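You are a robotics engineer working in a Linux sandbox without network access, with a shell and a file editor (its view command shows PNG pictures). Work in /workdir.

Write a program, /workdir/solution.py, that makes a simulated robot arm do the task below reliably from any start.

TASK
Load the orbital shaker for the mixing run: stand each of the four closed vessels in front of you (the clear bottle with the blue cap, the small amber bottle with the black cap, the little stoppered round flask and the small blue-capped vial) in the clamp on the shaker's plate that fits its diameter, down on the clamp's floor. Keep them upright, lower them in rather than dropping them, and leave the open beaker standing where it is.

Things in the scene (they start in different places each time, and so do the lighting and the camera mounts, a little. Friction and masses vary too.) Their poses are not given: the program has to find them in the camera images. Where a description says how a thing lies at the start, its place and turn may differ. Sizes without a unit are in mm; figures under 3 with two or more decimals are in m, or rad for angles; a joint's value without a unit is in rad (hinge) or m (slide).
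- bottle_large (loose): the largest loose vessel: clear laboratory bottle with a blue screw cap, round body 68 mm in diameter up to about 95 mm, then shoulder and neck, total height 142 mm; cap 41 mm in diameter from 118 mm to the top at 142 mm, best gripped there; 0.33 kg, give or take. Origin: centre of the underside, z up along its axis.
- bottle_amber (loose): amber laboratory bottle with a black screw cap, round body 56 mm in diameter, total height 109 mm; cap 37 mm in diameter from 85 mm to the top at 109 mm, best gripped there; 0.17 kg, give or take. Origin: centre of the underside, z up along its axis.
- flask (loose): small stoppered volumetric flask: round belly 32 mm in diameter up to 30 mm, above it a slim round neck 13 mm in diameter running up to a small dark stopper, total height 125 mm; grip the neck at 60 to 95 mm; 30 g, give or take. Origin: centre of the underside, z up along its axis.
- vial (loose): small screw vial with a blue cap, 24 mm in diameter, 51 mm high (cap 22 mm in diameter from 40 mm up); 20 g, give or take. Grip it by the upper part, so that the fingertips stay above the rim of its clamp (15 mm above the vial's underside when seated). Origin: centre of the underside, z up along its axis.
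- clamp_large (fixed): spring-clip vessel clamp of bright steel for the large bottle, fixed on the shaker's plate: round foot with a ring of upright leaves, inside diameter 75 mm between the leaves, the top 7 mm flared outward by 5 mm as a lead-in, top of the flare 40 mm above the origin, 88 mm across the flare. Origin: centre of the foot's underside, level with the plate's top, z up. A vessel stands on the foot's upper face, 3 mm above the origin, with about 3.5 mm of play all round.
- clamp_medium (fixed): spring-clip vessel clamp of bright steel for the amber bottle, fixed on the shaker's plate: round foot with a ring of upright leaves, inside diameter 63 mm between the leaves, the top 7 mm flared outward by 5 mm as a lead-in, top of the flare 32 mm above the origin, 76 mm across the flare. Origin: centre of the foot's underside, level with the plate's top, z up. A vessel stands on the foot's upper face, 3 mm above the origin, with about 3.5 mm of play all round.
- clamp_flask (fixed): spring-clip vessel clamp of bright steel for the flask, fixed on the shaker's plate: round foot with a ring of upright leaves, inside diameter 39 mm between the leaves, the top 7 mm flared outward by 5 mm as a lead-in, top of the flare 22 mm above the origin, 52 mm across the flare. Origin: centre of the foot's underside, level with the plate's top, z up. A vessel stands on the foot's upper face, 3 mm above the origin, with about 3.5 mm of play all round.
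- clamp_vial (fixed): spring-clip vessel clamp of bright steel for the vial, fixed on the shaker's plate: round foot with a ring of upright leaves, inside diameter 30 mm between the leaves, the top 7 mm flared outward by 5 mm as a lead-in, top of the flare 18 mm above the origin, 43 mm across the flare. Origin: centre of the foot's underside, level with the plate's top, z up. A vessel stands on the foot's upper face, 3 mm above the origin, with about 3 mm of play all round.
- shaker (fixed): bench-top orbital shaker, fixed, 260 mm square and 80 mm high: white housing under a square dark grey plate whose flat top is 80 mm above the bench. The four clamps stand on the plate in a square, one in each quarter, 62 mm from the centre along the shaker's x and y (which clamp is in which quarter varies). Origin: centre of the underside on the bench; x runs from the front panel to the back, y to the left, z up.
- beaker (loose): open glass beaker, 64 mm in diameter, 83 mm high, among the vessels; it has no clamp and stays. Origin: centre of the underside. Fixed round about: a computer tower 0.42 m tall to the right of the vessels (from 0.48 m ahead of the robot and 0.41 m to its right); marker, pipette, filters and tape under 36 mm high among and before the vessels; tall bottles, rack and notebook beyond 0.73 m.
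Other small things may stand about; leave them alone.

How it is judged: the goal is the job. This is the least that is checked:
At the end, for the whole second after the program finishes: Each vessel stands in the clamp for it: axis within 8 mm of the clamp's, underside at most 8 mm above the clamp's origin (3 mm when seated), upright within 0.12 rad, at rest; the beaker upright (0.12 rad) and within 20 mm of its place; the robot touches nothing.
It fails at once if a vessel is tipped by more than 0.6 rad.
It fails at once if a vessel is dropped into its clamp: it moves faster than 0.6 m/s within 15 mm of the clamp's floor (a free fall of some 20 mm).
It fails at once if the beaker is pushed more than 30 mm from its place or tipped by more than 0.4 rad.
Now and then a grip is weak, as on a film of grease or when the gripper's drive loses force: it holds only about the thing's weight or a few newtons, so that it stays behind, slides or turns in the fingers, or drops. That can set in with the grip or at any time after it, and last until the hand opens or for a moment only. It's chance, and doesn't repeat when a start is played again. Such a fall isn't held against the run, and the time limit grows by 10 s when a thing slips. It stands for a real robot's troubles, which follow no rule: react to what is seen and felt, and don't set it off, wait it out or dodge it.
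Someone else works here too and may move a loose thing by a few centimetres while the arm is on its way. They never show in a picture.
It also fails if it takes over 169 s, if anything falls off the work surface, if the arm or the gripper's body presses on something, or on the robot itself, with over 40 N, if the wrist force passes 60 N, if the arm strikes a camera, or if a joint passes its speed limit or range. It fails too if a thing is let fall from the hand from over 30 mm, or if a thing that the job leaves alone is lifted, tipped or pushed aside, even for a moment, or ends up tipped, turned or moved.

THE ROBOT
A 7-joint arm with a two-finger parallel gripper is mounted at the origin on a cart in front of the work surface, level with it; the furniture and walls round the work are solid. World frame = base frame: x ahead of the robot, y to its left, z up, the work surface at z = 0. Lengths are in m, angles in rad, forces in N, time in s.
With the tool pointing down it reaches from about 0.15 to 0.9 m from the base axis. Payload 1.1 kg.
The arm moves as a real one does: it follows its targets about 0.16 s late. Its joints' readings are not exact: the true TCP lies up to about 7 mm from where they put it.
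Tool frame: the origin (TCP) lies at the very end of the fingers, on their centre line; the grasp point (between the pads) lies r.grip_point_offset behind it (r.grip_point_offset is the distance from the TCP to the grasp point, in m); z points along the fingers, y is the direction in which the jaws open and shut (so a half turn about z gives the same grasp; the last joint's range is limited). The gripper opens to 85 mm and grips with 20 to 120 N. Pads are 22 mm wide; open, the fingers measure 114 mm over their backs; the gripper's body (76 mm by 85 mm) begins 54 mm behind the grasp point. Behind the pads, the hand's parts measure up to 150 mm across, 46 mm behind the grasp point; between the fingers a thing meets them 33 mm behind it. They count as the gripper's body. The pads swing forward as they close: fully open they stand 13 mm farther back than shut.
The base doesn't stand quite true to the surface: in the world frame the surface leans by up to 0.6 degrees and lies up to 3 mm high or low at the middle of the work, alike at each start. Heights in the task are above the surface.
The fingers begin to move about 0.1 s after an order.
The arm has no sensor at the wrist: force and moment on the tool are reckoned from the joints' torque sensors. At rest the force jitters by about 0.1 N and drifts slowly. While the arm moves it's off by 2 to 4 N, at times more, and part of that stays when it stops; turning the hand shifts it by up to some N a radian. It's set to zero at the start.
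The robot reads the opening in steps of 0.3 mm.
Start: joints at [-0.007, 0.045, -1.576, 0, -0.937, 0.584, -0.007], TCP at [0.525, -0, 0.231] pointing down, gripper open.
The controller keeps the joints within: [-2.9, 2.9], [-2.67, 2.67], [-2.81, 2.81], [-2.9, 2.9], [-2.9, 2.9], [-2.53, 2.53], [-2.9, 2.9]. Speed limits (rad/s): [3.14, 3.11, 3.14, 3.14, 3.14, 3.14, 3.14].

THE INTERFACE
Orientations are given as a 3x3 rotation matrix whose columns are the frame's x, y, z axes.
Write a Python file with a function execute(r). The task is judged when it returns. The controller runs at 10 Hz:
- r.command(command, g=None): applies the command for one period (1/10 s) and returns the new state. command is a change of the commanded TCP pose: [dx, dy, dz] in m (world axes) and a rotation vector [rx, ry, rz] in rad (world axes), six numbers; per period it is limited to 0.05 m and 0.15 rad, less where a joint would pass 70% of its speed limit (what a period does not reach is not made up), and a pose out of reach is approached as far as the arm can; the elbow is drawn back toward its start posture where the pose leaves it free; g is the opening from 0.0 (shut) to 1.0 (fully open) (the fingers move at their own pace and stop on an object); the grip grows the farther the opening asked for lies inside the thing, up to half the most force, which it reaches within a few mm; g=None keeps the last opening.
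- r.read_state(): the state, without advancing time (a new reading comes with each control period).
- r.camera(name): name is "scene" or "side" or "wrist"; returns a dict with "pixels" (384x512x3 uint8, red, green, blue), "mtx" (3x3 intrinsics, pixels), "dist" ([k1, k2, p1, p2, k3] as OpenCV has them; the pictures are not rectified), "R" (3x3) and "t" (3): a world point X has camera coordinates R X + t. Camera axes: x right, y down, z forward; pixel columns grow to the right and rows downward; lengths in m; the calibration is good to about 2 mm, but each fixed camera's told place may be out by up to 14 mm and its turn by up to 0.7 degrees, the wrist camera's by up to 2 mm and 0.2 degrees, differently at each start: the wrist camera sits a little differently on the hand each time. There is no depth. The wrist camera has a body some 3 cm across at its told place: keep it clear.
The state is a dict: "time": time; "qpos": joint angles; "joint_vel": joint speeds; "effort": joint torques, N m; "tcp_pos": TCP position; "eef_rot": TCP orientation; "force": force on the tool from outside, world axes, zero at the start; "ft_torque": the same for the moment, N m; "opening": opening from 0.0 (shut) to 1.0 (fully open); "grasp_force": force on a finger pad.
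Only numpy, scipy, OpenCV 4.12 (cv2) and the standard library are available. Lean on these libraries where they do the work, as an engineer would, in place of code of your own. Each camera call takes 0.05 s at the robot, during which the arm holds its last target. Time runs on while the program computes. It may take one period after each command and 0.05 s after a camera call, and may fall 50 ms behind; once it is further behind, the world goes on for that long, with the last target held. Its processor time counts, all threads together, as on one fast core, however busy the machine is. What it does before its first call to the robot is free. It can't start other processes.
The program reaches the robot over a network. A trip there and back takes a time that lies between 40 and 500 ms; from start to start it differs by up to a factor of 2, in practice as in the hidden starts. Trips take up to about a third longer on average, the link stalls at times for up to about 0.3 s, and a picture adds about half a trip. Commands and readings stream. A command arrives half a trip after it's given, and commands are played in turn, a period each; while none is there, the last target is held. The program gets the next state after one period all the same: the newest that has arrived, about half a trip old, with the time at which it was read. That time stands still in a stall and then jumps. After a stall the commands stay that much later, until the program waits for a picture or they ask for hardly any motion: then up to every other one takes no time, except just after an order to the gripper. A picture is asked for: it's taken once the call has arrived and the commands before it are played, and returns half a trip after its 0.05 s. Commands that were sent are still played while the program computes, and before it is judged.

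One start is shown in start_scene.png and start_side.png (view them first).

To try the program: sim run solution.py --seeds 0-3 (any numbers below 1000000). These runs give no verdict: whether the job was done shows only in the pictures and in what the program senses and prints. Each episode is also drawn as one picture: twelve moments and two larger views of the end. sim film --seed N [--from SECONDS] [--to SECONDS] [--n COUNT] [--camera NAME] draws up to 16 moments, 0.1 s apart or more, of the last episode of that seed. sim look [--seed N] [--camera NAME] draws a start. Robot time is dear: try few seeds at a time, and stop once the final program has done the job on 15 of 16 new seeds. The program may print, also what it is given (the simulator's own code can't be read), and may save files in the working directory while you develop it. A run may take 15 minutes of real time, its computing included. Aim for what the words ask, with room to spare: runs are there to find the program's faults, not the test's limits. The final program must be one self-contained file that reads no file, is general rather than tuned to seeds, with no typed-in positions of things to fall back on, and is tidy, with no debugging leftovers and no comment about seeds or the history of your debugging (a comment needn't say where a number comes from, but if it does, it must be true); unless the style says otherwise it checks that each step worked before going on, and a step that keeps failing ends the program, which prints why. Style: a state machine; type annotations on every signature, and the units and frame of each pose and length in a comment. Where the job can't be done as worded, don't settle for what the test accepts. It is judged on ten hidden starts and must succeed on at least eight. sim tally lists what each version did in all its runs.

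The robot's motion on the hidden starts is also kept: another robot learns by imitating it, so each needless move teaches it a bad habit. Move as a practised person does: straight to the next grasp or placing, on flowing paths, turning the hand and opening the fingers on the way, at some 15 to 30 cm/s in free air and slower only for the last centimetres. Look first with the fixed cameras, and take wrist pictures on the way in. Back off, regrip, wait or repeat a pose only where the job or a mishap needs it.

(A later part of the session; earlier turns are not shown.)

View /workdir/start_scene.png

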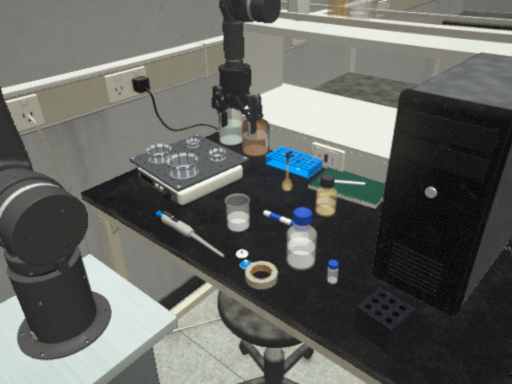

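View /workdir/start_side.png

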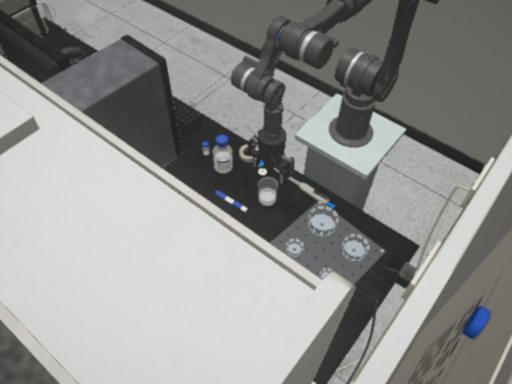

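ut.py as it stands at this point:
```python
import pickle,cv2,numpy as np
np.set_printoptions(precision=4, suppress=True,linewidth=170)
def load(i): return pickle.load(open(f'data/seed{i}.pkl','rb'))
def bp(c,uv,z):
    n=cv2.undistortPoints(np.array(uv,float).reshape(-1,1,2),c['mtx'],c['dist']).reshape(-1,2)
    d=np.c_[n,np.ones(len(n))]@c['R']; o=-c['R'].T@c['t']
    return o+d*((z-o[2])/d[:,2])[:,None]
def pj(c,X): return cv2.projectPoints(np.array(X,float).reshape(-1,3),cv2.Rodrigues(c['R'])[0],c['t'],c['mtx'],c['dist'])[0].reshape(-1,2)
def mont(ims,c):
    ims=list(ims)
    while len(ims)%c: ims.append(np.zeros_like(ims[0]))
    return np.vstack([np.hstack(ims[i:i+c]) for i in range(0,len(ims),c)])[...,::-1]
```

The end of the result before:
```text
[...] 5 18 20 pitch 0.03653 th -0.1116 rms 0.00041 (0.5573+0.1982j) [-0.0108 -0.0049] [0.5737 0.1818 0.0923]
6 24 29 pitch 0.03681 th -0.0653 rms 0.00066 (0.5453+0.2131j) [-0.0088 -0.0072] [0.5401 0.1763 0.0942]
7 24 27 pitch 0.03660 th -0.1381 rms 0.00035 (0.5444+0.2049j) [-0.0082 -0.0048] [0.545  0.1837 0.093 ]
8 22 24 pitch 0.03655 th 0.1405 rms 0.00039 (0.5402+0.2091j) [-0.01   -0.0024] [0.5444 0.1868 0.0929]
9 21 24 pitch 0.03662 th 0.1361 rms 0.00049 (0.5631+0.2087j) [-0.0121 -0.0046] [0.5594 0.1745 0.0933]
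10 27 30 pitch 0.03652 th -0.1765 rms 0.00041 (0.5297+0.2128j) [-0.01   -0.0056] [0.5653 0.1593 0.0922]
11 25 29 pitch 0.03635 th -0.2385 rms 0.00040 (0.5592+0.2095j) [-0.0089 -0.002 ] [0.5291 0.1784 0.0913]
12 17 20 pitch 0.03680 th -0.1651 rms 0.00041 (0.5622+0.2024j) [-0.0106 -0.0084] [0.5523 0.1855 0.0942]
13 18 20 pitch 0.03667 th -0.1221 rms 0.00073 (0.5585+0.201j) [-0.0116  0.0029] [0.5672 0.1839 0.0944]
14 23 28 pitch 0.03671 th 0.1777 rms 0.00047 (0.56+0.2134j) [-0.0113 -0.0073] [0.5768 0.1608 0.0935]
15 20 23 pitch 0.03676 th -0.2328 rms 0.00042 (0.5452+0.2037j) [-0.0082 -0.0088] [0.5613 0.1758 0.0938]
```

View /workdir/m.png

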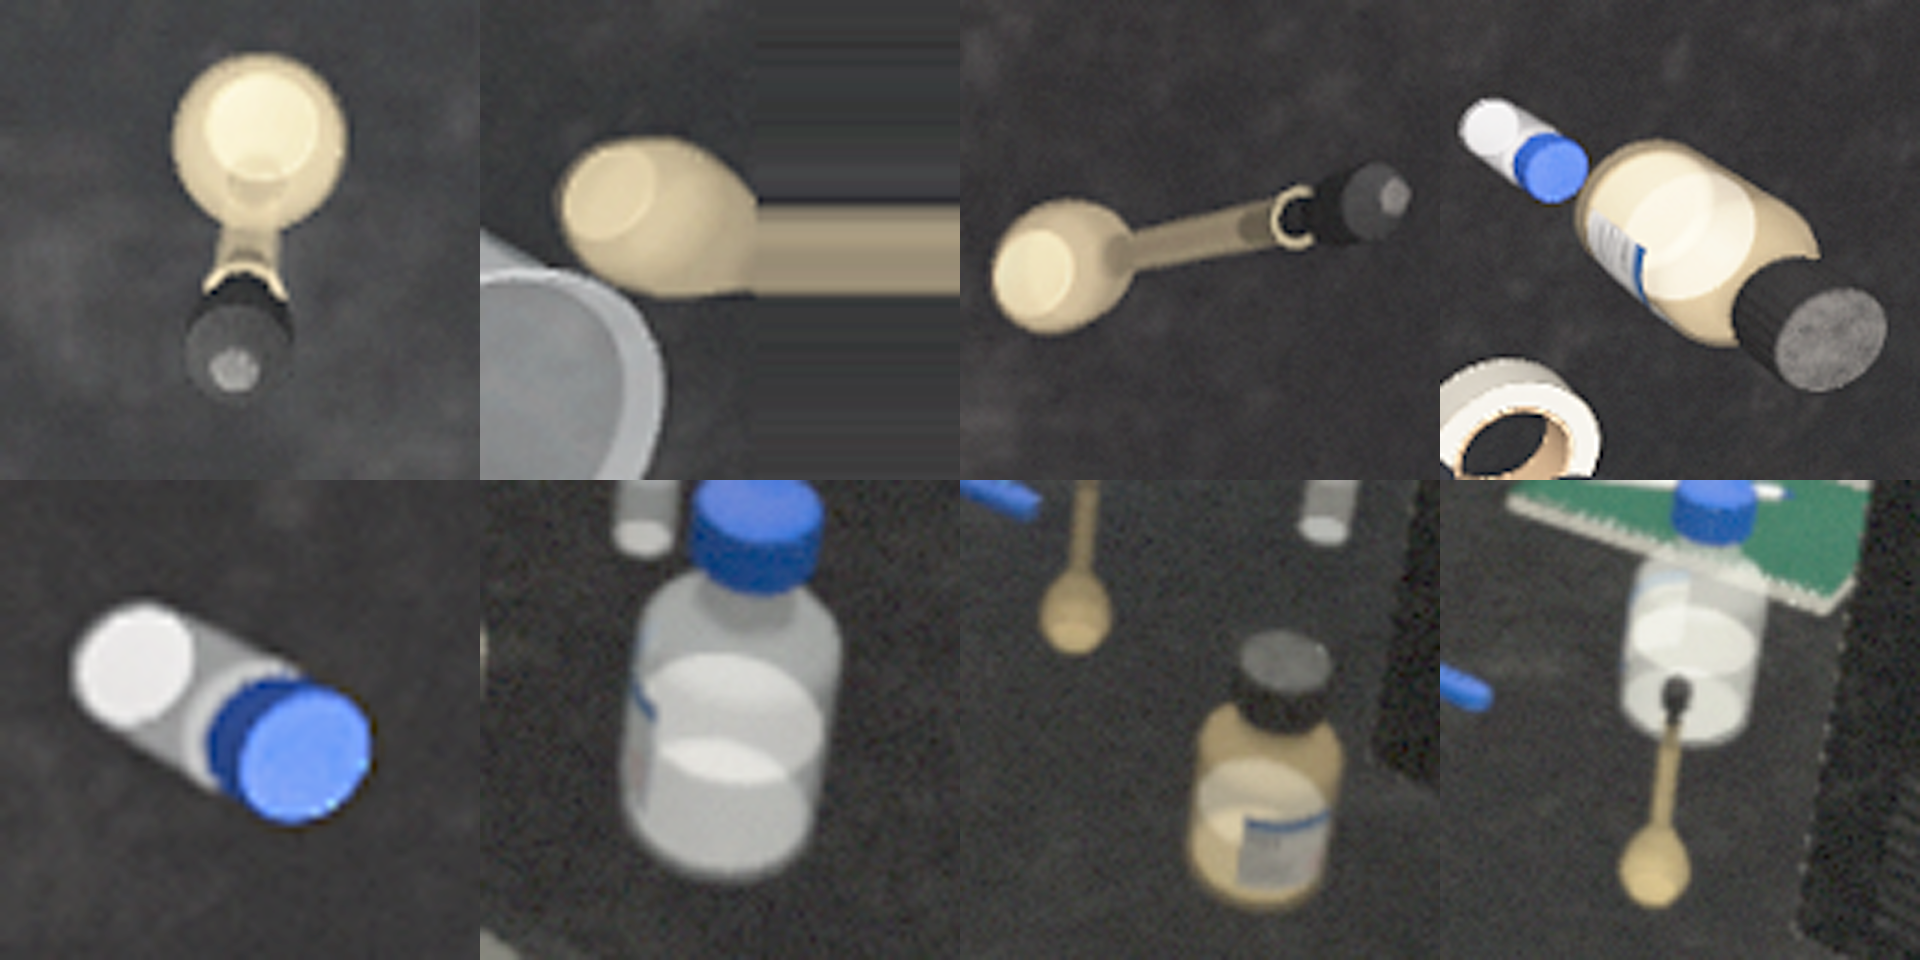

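```bash
cd /workdir; cat > part1.py <<'E'
"""Load the orbital shaker: stand four closed vessels in the clamps that fit them.

Units are m, rad, N and s unless a comment says otherwise.  Frames:
  world   robot base: x ahead, y left, z up (as the joint readings tell it)
  tool    origin at the TCP, z along the fingers, y along the jaws' travel
  vessel  origin at the centre of the underside, z up along the axis
  plate   origin at the centre of the shaker plate's top, z up
"""
from __future__ import annotations

import itertools
from dataclasses import dataclass
from enum import Enum, auto
from typing import Any, Callable

import cv2
import numpy as np
from scipy.optimize import least_squares
from scipy.spatial import cKDTree
from scipy.spatial.transform import Rotation

Array = np.ndarray
MM = 1e-3                       # m
UP = np.array([0.0, 0.0, 1.0])  # unit vector, world


# ------------------------------------------------------------------ the things

@dataclass(frozen=True)
class Part:
    """A round section of a vessel that shows in one colour."""
    colour: str
    profile: tuple[tuple[float, float], ...]  # (height, radius) in mm, vessel frame
    core: tuple[float, float, float]          # rough cylinder (bottom, top, radius) in mm, vessel frame


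@dataclass(frozen=True)
class Vessel:
    name: str
    parts: tuple[Part, ...]
    radius: float              # m, widest
    height: float              # m, vessel frame
    grip_height: float = 0.0   # m, vessel frame: where the TCP goes
    grip_width: float = 0.0    # m, between the pads
    clamp_radius: float = 0.0  # m, inside its clamp's leaves
    clamp_height: float = 0.0  # m, plate frame: top of its clamp's flare


LARGE = Vessel("large bottle", (
    Part("clear", ((0, 30), (4, 34), (88, 34), (95, 32.5), (103, 27), (110, 19)), (2, 95, 34)),
    Part("blue", ((118, 20.5), (142, 20.5)), (118, 142, 20.5))),
    0.034, 0.142, 0.117, 0.041, 0.0375, 0.040)
AMBER = Vessel("amber bottle", (
    Part("amber", ((0, 25), (3, 28), (62, 28), (70, 25), (78, 17)), (2, 68, 28)),
    Part("black", ((85, 18.5), (109, 18.5)), (85, 109, 18.5))),
    0.028, 0.109, 0.084, 0.037, 0.0315, 0.032)
FLASK = Vessel("flask", (
    Part("amber", ((0, 9), (4, 13), (10, 15.7), (15, 16), (22, 14.5), (30, 10.5), (38, 6)), (8, 20, 15.5)),
    Part("amber", ((44, 5), (100, 5)), (50, 100, 5.5))),
    0.016, 0.125, 0.078, 0.013, 0.0195, 0.022)
VIAL = Vessel("vial", (
    Part("clear", ((0, 11), (1, 12), (36, 12)), (0, 36, 12)),
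    Part("blue", ((40, 11), (51, 11)), (40, 51, 11))),
    0.012, 0.051, 0.029, 0.024, 0.015, 0.018)
BEAKER = Vessel("beaker", (
    Part("clear", ((0, 27), (3, 29), (78, 29), (83, 32)), (1, 83, 30)),
    Part("white", ((0, 27), (3, 27)), (0, 3, 27))),
    0.032, 0.083)
LOAD = (LARGE, AMBER, FLASK, VIAL)
LOOSE = LOAD + (BEAKER,)

PLATE_HEIGHT = 0.080   # m above the bench
PLATE_HALF = 0.130     # m, half the plate's side
HOLE_PITCH = 0.036     # m, between the plate's 7 x 7 holes
CLAMP_FLOOR = 0.003    # m, plate frame
# m, plate frame: the holes, and the centres of the four clamps' floors
HOLES = np.array([(i, j, 0) for i in range(-3, 4) for j in range(-3, 4)]) * HOLE_PITCH
SEATS = np.array([(x, y, CLAMP_FLOOR) for x in (-0.062, 0.062) for y in (-0.062, 0.062)])

# m, world: the fixed surroundings, which bound the search and the hand's room
TOWER_X, TOWER_Y, TOWER_TOP = 0.48, -0.41, 0.42
BACK_X = 0.73


# ------------------------------------------------------------------ perception

def ramp(value: Array, low: float, high: float) -> Array:
    """0 at `low`, rising or falling to 1 at `high`."""
    return np.clip((value - low) / (high - low), 0.0, 1.0)


def sample(image: Array, u: Array, v: Array) -> Array:
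    """Bilinear values of `image` at columns `u` and rows `v` (px)."""
    maps = [np.atleast_2d(a).astype(np.float32, copy=False) for a in (u, v)]
    return cv2.remap(image, *maps, cv2.INTER_LINEAR, borderMode=cv2.BORDER_REPLICATE).reshape(u.shape)


def grid(low: Array, high: Array, step: float, z: float) -> Array:
    """Level grid (nx, ny, 3) between two xy corners at height `z`; m, world."""
    x, y = np.meshgrid(*(np.arange(a, b + step / 2, step) for a, b in zip(low, high)), indexing="ij")
    return np.dstack([x, y, np.full_like(x, z)])


def peak(score: Array) -> tuple[int, ...]:
    return np.unravel_index(int(np.argmax(score)), score.shape)


class View:
    """One rectified picture with its camera's pose."""

    def __init__(self, shot: dict[str, Any], on_wrist: bool) -> None:
        self.mtx = np.asarray(shot["mtx"], float)              # px
        self.rot = np.asarray(shot["R"], float)                # world -> camera
        self.eye = -self.rot.T @ np.asarray(shot["t"], float)  # m, world
        self.pixels = cv2.undistort(np.asarray(shot["pixels"]), self.mtx, np.asarray(shot["dist"], float))
        self.rows = self.pixels.shape[0] * (0.74 if on_wrist else 1.0)  # px; the hand fills the rest
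        self.red, self.green, self.blue = cv2.split(self.pixels.astype(np.float32))
        self.value = cv2.max(cv2.max(self.red, self.green), self.blue)
        self._likeness: dict[str, Array] = {}

    def project(self, points: Array) -> tuple[Array, Array]:
        """Columns and rows (px) of `points` (m, world)."""
        p = (points - self.eye) @ (self.mtx @ self.rot).T
        return p[..., 0] / p[..., 2], p[..., 1] / p[..., 2]

    def shows(self, u: Array, v: Array) -> Array:
        return (u > 1) & (u < self.pixels.shape[1] - 2) & (v > 1) & (v < self.rows - 2)

    def rays(self, uv: Array) -> Array:
        """Directions (world, of unit depth) through the pixels `uv`."""
        return np.c_[uv, np.ones(len(uv))] @ np.linalg.inv(self.mtx).T @ self.rot

    def on_level(self, uv: Array, z: float) -> Array:
        """Where the pixels `uv` meet the level `z`; m, world."""
        rays = self.rays(uv)
        return self.eye + rays * ((z - self.eye[2]) / rays[:, 2:])

    def likeness(self, colour: str) -> Array:
        """How much each pixel looks like `colour`, from 0 to 1."""
        if colour not in self._likeness:
            warmth = (self.red - self.blue) / (self.value + 20)
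            bench = float(np.percentile(self.value[::4, ::4], 20))
            if colour == "blue":
                azure = (self.green - self.red) / np.maximum(self.blue - self.red, 1)
                like = ramp(-warmth, 0.2, 0.4) * ramp(azure, 0.52, 0.42)
            elif colour == "amber":
                like = ramp(warmth + 0.1 * ramp(self.value, 215, 250), 0.11, 0.2)
            elif colour == "black":
                like = ramp(self.value, 190, 140) * ramp(np.abs(warmth), 0.2, 0.1)
            else:
                low, high = (15, 45) if colour == "clear" else (70, 130)
                like = ramp(self.value, bench + low, bench + high) * ramp(np.abs(warmth), 0.22, 0.12)
            self._likeness[colour] = like
        return self._likeness[colour]

    def contrast(self, colour: str) -> Array:
        """An image in which a part of this colour is brighter than what lies round it."""
        if colour == "blue":
            return self.blue - self.red
        if colour == "amber":
            return 2 * self.red - 1.6 * self.blue
        return -self.value if colour == "black" else self.value


def cylinder_outline(bottom: float, top: float, radius: float) -> Array:
    """Outline of an upright cylinder seen from above: (away from the eye, across, up) in m."""
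    arc = np.linspace(-np.pi / 2, np.pi / 2, 7)
    far = np.c_[radius * np.cos(arc), radius * np.sin(arc), np.full(7, top)]
    near = np.c_[-far[:, :2], np.full(7, bottom)]
    sides = [(0, side, z) for side in (-radius, radius) for z in np.linspace(bottom, top, 5)[1:-1]]
    return np.vstack([far, near, sides])


def sample_about(view: View, image: Array, places: Array, offsets: Array) -> tuple[Array, Array]:
    """Mean of `image` over `offsets` (as in cylinder_outline) about each of `places` (m, world),
    and the share of those points that the picture shows."""
    rel = (places.reshape(-1, 3) - view.eye).astype(np.float32)
    away = rel[:, :2] / (np.linalg.norm(rel[:, :2], axis=1, keepdims=True) + 1e-9)
    terms = np.c_[rel, away, np.ones(len(rel), np.float32)]
    a, b, z = offsets.T
    u, v, w = (terms @ np.vstack([np.outer(row, np.ones_like(a)), row[0] * a + row[1] * b,
                                  row[1] * a - row[0] * b, row[2] * z]).astype(np.float32)
               for row in view.mtx @ view.rot)
    u, v = u / w, v / w
    shown = view.shows(u, v)
    count = shown.sum(axis=1)
    mean = (sample(image, u, v) * shown).sum(axis=1) / np.maximum(count, 1)
    return mean.reshape(places.shape[:-1]), (count / len(offsets)).reshape(places.shape[:-1])


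def match_vessel(view: View, vessel: Vessel, places: Array, margin: float) -> tuple[Array, Array]:
    """How well `vessel` standing at each of `places` (m, world) explains the picture (0 to 1), and
    how much of it would be in view.  Colours are compared `margin` (m) inside and outside its outline."""
    logs, shares = [], []
    for part in vessel.parts:
        bottom, top, radius = np.array(part.core) * MM
        like = view.likeness(part.colour)
        within = np.vstack([cylinder_outline(bottom, top, max(radius - margin, 0.0)),
                            cylinder_outline(bottom, top, radius * 0.4)[::3]])
        inside, share = sample_about(view, like, places, within)
        if part.colour == "black":  # no contrast with the bench, so no evidence on its own
            score, share = 0.6 * inside, 0.5 * np.minimum(share, shares[0])
        else:
            beyond = cylinder_outline(bottom - margin / 2, top + margin / 2, radius + margin)
            score = inside - 0.7 * sample_about(view, like, places, beyond)[0]
        logs.append(np.log(np.maximum(score, 0.02)))
        shares.append(share)
    weights = np.array(shares) + 1e-6
    return np.exp(np.average(logs, axis=0, weights=weights)), weights.mean(axis=0)


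def survey(wrist: View, scene: View, things: tuple[Vessel, ...], plate: Plate) -> dict[Vessel, tuple[Array, float]]:
    """Search the whole bench: each thing's likeliest place (m, world) and its score."""
    step, reach = 0.005, 9  # m; grid cells by which the scene camera's calibration may be out
    places = grid(np.array([0.30, TOWER_Y]), np.array([BACK_X, plate.centre[1]]), step, 0.0)
    free = np.abs(plate.to_plate(places)[..., :2]).max(axis=-1) > PLATE_HALF
    near = {thing: match_vessel(wrist, thing, places, 0.004) for thing in things}
    wide = grid(places[0, 0, :2] - reach * step, places[-1, -1, :2] + reach * step, step, 0.0)
    far = {thing: match_vessel(scene, thing, wide, 0.005)[0].astype(np.float32) for thing in things}
    # The scene camera's error is the shift that best lays its scores over the wrist camera's.
    i, j = peak(sum(cv2.matchTemplate(far[t] ** 3, (near[t][0] ** 3 * near[t][1] * free).astype(np.float32),
                                      cv2.TM_CCORR) for t in things))
    scores = {}
    for thing in things:
        shifted = far[thing][i:i + free.shape[0], j:j + free.shape[1]]
        shifted = 0.3 * shifted + 0.7 * cv2.dilate(shifted, np.ones((3, 3)))
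        score, share = near[thing]
        scores[thing] = (shifted * score ** share * 0.4 ** (1 - share)) ** 0.5
    found = {}
    while scores:  # the surest first; no two things share a place
        thing = max(scores, key=lambda t: (scores[t] * free).max())
        score = scores.pop(thing) * free
        found[thing] = places[peak(score)], float(score.max())
        free = free & (np.linalg.norm(places - found[thing][0], axis=-1) > thing.radius + 0.012)
    return found


def find_near(view: View, vessel: Vessel, guess: Array, reach: float) -> tuple[Array, float]:
    """The likeliest place of `vessel` within `reach` of `guess` and level with it (m, world); its score."""
    for span, step in ((reach, 0.004), (0.004, 0.001)):
        places = grid(guess[:2] - span, guess[:2] + span, step, guess[2])
        score, share = match_vessel(view, vessel, places, 0.002 + step / 2)
        score = score * ramp(share, 0.3, 0.6)
        guess = places[peak(score)]
    return guess, float(score.max())


def find_edges(image: Array, u: Array, v: Array) -> tuple[Array, Array]:
    """Sub-pixel edge points (px) of `image` in a box round the pixels `u`, `v`, and their downhill directions."""
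    pad = 14  # px
    left, top = max(int(u.min()) - pad, 0), max(int(v.min()) - pad, 0)
    box = image[top:max(int(v.max()) + pad, 0), left:max(int(u.max()) + pad, 0)]
    if min(box.shape) < 5:
        return np.empty((0, 2)), np.empty((0, 2))
    dx, dy = cv2.Sobel(box, cv2.CV_32F, 1, 0), cv2.Sobel(box, cv2.CV_32F, 0, 1)
    rows, cols = np.nonzero(cv2.Canny(dx.astype(np.int16), dy.astype(np.int16), 70, 110, L2gradient=True))
    if not len(rows):
        return np.empty((0, 2)), np.empty((0, 2))
    slope = cv2.magnitude(dx, dy)
    at, points = slope[rows, cols], np.c_[cols, rows]
    downhill = -np.c_[dx[rows, cols], dy[rows, cols]] / at[:, None]
    before, after = (sample(slope, *(points + side * downhill).T) for side in (-1, 1))
    shift = np.clip(0.5 * (after - before) / np.maximum(2 * at - before - after, 1e-3), -0.7, 0.7)
    return points + shift[:, None] * downhill + (left, top), downhill


def part_rings(part: Part) -> Array:
    """The part's profile in fine steps: rows of (height, radius); m, vessel frame."""
    height, radius = np.array(part.profile, float).T * MM
    fine = np.union1d(height, np.arange(height[0], height[-1], 0.002))
    return np.c_[fine, np.interp(fine, height, radius)]


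def outline_gaps(eye: Array, rays: Array, rings: Array) -> Array:
    """By what angle (rad) each of the `rays` from `eye` (m) passes outside each of the `rings`; vessel frame."""
    depth = (rings[..., 0] - eye[2]) / rays[:, 2:]
    return (np.hypot(eye[0] + depth * rays[:, :1], eye[1] + depth * rays[:, 1:2]) - rings[..., 1]) / depth


@dataclass
class Fit:
    base: Array      # m, world: centre of the vessel's underside
    tilt: float      # rad about the hinge that was allowed
    support: float   # length of outline confirmed, as a share of the vessel's girth


def fit_outline(view: View, vessel: Vessel, guess: Array, hinge: Array | None = None) -> Fit:
    """Fit the vessel's outline to the picture's edges, from an upright `guess` of its base (m, world).
    With `hinge` (unit vector, world) it may also tilt about that axis through the place where it is gripped."""
    focal, pivot = view.mtx[0, 0], UP * (vessel.grip_height + 0.012)  # px; m, vessel frame
    axis = np.zeros(3) if hinge is None else hinge
    spread = np.array([0.005, 0.005, 0.002, 0.02])  # m, m, m, rad: each costs as much as 1 px on one edge point
    edges = []
    for part in vessel.parts:
        rings = part_rings(part)
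        widest = rings[:, 1].max()
        box = np.array(list(itertools.product((-widest, widest), (-widest, widest), rings[[0, -1], 0])))
        points, outward = find_edges(view.contrast(part.colour), *view.project(guess + box))
        edges.append((rings, view.rays(points), view.rays(points + outward)))

    def pose(x: Array) -> tuple[Array, Array]:
        """Base (m, world) and orientation of the vessel for the scaled unknowns `x`."""
        turn = cv2.Rodrigues(axis * x[3] * spread[3])[0]
        return guess + x[:3] * spread[:3] + pivot - turn @ pivot, turn

    def misfit(x: Array, rays: Array, rings: Array) -> Array:
        """Distance (px) of each ray outside each ring."""
        base, turn = pose(x)
        return focal * outline_gaps((view.eye - base) @ turn, rays @ turn, rings)

    def residuals(x: Array, rays: Array, rings: Array, scale: float) -> Array:
        gap = misfit(x, rays, rings[:, None])[:, 0]
        return np.r_[gap / np.sqrt(1 + (gap / scale) ** 2), x]

    x, count = np.zeros(4), 0
    for gate in (7.0, 4.0, 2.0, 1.2):  # px
        matched_rays, matched_rings = [], []
        for rings, rays, stepped in edges:
            gaps = misfit(x, rays, rings)
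            nearest, gap = rings[gaps.argmin(axis=1)], gaps.min(axis=1)
            faces_out = misfit(x, stepped, nearest[:, None])[:, 0] - gap > 0.75
            keep = (np.abs(gap) < gate) & faces_out
            matched_rays.append(rays[keep])
            matched_rings.append(nearest[keep])
        count = sum(map(len, matched_rays))
        x = least_squares(residuals, x, args=(np.vstack(matched_rays), np.vstack(matched_rings), gate / 2),
                          method="lm", ftol=1e-3).x
    base = pose(x)[0]
    girth = 2 * np.pi * vessel.radius * focal / np.linalg.norm(base - view.eye)  # px
    return Fit(base, float(x[3] * spread[3]), float(count / girth))


@dataclass
class Plate:
    centre: Array  # m, world
    rot: Array     # plate -> world

    def to_world(self, points: Array) -> Array:
        """m, plate frame -> m, world."""
        return points @ self.rot.T + self.centre

    def to_plate(self, points: Array) -> Array:
        """m, world -> m, plate frame."""
        return (points - self.centre) @ self.rot


def find_holes(view: View, z: float) -> Array:
    """Centres (px) of the dark dots that have the size of a plate hole at the level `z` (m, world)."""
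    grey = cv2.cvtColor(view.pixels, cv2.COLOR_RGB2GRAY)
    ground = cv2.medianBlur(grey, 21)
    _, _, stats, centres = cv2.connectedComponentsWithStats(((grey < 0.72 * ground) & (ground > 55)).astype(np.uint8))
    width, height, area = stats[:, 2:].T
    depth = (view.on_level(centres, z) - view.eye) @ view.rot[2]  # m
    size = 2 * np.sqrt(area / np.pi) * depth / view.mtx[0, 0]     # m
    return centres[(size > 0.0035) & (size < 0.008) & (area > 0.6 * width * height) & (np.abs(width - height) <= 2)]


def register_plate(view: View, guess: Plate) -> Plate | None:
    """Refine the plate's pose on the holes that a wrist picture shows."""
    dots = find_holes(view, guess.centre[2])
    spread = np.array([0.02, 0.02, 0.02, 0.01, 0.01, 0.05])  # m and rad that cost as much as 1 px on one hole

    def moved(x: Array) -> Plate:
        return Plate(guess.centre + x[:3] * spread[:3], cv2.Rodrigues(x[3:] * spread[3:])[0] @ guess.rot)

    def residuals(x: Array, holes: Array, uv: Array) -> Array:
        return np.r_[(np.transpose(view.project(moved(x).to_world(holes))) - uv).ravel(), x]

    x = np.zeros(6)
    for gate in (12.0, 1.5):  # px
        distance, index = cKDTree(np.transpose(view.project(moved(x).to_world(HOLES)))).query(dots)
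        keep = distance < gate
        if keep.sum() < 5:
            return None
        x = least_squares(residuals, x, args=(HOLES[index[keep]], dots[keep]), loss="soft_l1", ftol=1e-3).x
    return moved(x)


def find_plate(view: View) -> Plate | None:
    """Find the plate, with no guess, from the lattice of its holes in a wrist picture."""
    dots = view.on_level(find_holes(view, PLATE_HEIGHT), PLATE_HEIGHT) @ (1, 1j, 0)  # m, world, as x + iy
    links = dots[:, None] - dots
    adjacent = np.abs(np.abs(links) / HOLE_PITCH - 1) < 0.08
    if adjacent.sum() < 12:
        return None
    yaw = np.angle((links[adjacent] ** 4).sum()) / 4
    cell = np.median(np.abs(links[adjacent])) * np.exp(1j * yaw)
    nodes = dots[adjacent.any(axis=1)] / cell
    phase = complex(*(np.angle(np.exp(2j * np.pi * a).sum()) / (2 * np.pi) for a in (nodes.real, nodes.imag)))
    rot = Rotation.from_euler("z", yaw).as_matrix()
    smooth = cv2.medianBlur(view.value.astype(np.uint8), 15).astype(np.float32)
    seen = np.c_[(nodes * cell).real, (nodes * cell).imag, np.full(len(nodes), PLATE_HEIGHT)]
    plate_grey = np.median(sample(smooth, *view.project(seen)))

    def merit(plate: Plate) -> float:
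        """Holes that lie on the plate, less plate that would lie on the dark bench."""
        u, v = view.project(plate.to_world(HOLES))
        on_bench = view.shows(u, v) & (sample(smooth, u, v) < 0.55 * plate_grey)
        return float((np.abs(plate.to_plate(seen)).max(axis=1) < PLATE_HALF).sum() - 0.25 * on_bench.sum())

    middle = np.round(nodes.mean() - phase) + phase
    centres = [(middle + complex(i, j)) * cell for i in range(-3, 4) for j in range(-3, 4)]
    return register_plate(view, max((Plate(np.array([c.real, c.imag, PLATE_HEIGHT]), rot) for c in centres), key=merit))


def match_clamps(view: View, plate: Plate, reach: float) -> Array:
    """Score of each vessel's clamp (rows, as in LOAD) on each of the SEATS (columns), in a
    picture whose calibration may shift the plate by up to `reach` (m, world)."""
    u, v = view.project(plate.to_world(HOLES[np.abs(HOLES[:, :2]).min(axis=1) == 0]))
    plate_grey = float(np.percentile(sample(view.value, u, v)[view.shows(u, v)], 40))
    steel = ramp(view.value, 1.15 * plate_grey, 1.45 * plate_grey)
    shifts = grid(np.full(2, -reach), np.full(2, reach), 0.003, 0.0).reshape(-1, 1, 3)
    places = plate.to_world(SEATS) + shifts
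    scores = []
    for vessel in LOAD:
        radius, top = vessel.clamp_radius, vessel.clamp_height - CLAMP_FLOOR
        rims = np.vstack([cylinder_outline(z, z, radius + out)[:14] for z, out in
                          ((top - 0.001, 0.005), (top - 0.004, 0.003), (0.0, 0.001), (0.0, -0.006))])
        inside, share = sample_about(view, steel, places, rims)
        outside = sum(sample_about(view, steel, places, cylinder_outline(-0.003, top + 0.002, radius + out))[0]
                      for out in (0.009, 0.013))
        scores.append((inside - 0.5 * outside) * ramp(share, 0.3, 0.8))
    scores = np.array(scores)
    return scores[:, scores.max(axis=0).sum(axis=1).argmax()]


def assign_seats(wrist: View, scene: View, plate: Plate) -> tuple[dict[Vessel, Array], float]:
    """Each vessel's seat (m, plate frame), and by how much that assignment beats the next best."""
    scores = match_clamps(wrist, plate, 0.0) + match_clamps(scene, plate, 0.045)
    ranked = sorted((float(scores[range(4), order].sum()), order) for order in itertools.permutations(range(4)))
    return dict(zip(LOAD, SEATS[list(ranked[-1][1])])), ranked[-1][0] - ranked[-2][0]
E
cat > t1.py <<'E'
from ut import *
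import sys,time
from part1 import *
cv2.setNumThreads(1)
def ring(im,v,c,r,col,s=1):
    a=np.linspace(0,6.283,40); u,w=v.project(c+np.c_[r*np.cos(a),r*np.sin(a),0*a])
    cv2.polylines(im,[np.int32((np.c_[u,w]*s+(s-1)/2)*16)],True,col,1,cv2.LINE_AA,4)
COL=dict(zip(LOOSE,[(255,0,0),(255,160,0),(0,255,0),(255,0,255),(0,255,255)]))
if __name__=='__main__':
  ims=[]
  for i in range(int(sys.argv[1]),int(sys.argv[2])):
    d=load(i);t=time.process_time();w=View(d['wrist'],True);s=View(d['scene'],False)
    p=find_plate(w);seats,m=assign_seats(w,s,p);f=survey(w,s,LOOSE,p);t=time.process_time()-t
    print(i,'%.2fs'%t,p.centre,'margin %.2f'%m,' '.join('%s %.3f,%.3f %.2f|'%(k.name[:2],*f[k][0][:2],f[k][1]) for k in LOOSE))
    im=cv2.resize(s.pixels,None,fx=1.6,fy=1.6)
    for k in LOOSE:
        for z in (0,k.height): ring(im,s,f[k][0]+UP*z,k.radius,COL[k],1.6)
    for k in LOAD: ring(im,s,p.to_world(seats[k]),.006,COL[k],1.6)
    ims.append(im[190:490,190:630])
  cv2.imwrite('m.png',mont(ims,4))
E
python3 t1.py 0 16
```

View /workdir/m.png

```text
0 1.01s [0.5503 0.2046 0.0862] margin 0.48 la 0.590,-0.020 0.65| am 0.660,-0.145 0.58| fl 0.480,-0.085 0.75| vi 0.435,-0.365 0.64| be 0.465,0.000 0.81|
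1 0.90s [0.5443 0.2405 0.0853] margin 0.42 la 0.620,-0.275 0.63| am 0.500,0.030 0.62| fl 0.485,-0.340 0.72| vi 0.460,-0.075 0.75| be 0.620,-0.035 0.65|
2 0.88s [0.5317 0.2058 0.0842] margin 0.51 la 0.640,-0.120 0.78| am 0.495,0.020 0.60| fl 0.435,-0.045 0.68| vi 0.455,-0.350 0.66| be 0.575,-0.015 0.73|
3 0.76s [0.524  0.2036 0.0857] margin 0.42 la 0.665,-0.100 0.66| am 0.640,-0.010 0.53| fl 0.445,-0.035 0.74| vi 0.425,-0.210 0.79| be 0.440,-0.325 0.81|
4 0.74s [0.5668 0.2168 0.0837] margin 0.39 la 0.430,-0.035 0.70| am 0.630,-0.320 0.55| fl 0.610,-0.095 0.70| vi 0.430,-0.170 0.79| be 0.535,0.025 0.61|
5 0.77s [0.562  0.2308 0.0845] margin 0.35 la 0.630,-0.265 0.62| am 0.335,-0.230 0.40| fl 0.460,-0.190 0.78| vi 0.525,-0.005 0.60| be 0.470,-0.110 0.87|
6 0.79s [0.5463 0.2081 0.0865] margin 0.53 la 0.670,-0.045 0.65| am 0.430,-0.035 0.61| fl 0.645,-0.210 0.71| vi 0.495,-0.220 0.72| be 0.475,-0.115 0.86|
7 0.76s [0.5502 0.2369 0.0848] margin 0.26 la 0.620,-0.265 0.66| am 0.475,-0.180 0.61| fl 0.385,-0.330 0.76| vi 0.655,-0.040 0.64| be 0.445,-0.090 0.86|
8 0.76s [0.5361 0.2413 0.0848] margin 0.64 la 0.470,0.005 0.80| am 0.415,-0.400 0.54| fl 0.485,-0.265 0.79| vi 0.640,-0.310 0.63| be 0.620,-0.085 0.73|
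9 0.73s [0.5636 0.2048 0.0853] margin 0.45 la 0.435,-0.280 0.70| am 0.610,-0.310 0.58| fl 0.490,-0.145 0.79| vi 0.665,-0.080 0.70| be 0.490,-0.025 0.75|
10 0.73s [0.5662 0.2032 0.0844] margin 0.33 la 0.465,-0.175 0.82| am 0.665,-0.010 0.46| fl 0.615,-0.160 0.75| vi 0.460,-0.030 0.75| be 0.455,-0.265 0.80|
11 0.76s [0.5246 0.2156 0.0833] margin 0.25 la 0.635,-0.260 0.62| am 0.445,-0.265 0.65| fl 0.695,-0.025 0.43| vi 0.480,-0.195 0.74| be 0.460,-0.075 0.88|
12 0.84s [0.5334 0.2389 0.0868] margin 0.47 la 0.370,-0.355 0.62| am 0.720,0.035 0.47| fl 0.535,0.065 0.66| vi 0.475,-0.245 0.79| be 0.635,-0.225 0.84|
13 0.76s [0.5636 0.2325 0.0859] margin 0.66 la 0.650,-0.140 0.76| am 0.470,-0.410 0.41| fl 0.450,0.040 0.76| vi 0.430,-0.210 0.78| be 0.650,-0.250 0.70|
14 0.75s [0.5606 0.2091 0.0856] margin 0.51 la 0.630,-0.310 0.63| am 0.665,-0.060 0.47| fl 0.440,-0.130 0.80| vi 0.515,-0.025 0.70| be 0.440,-0.315 0.85|
15 0.90s [0.5546 0.2343 0.0863] margin 0.54 la 0.625,-0.250 0.65| am 0.440,-0.080 0.62| fl 0.595,0.035 0.67| vi 0.375,-0.345 0.74| be 0.435,-0.185 0.84|
```

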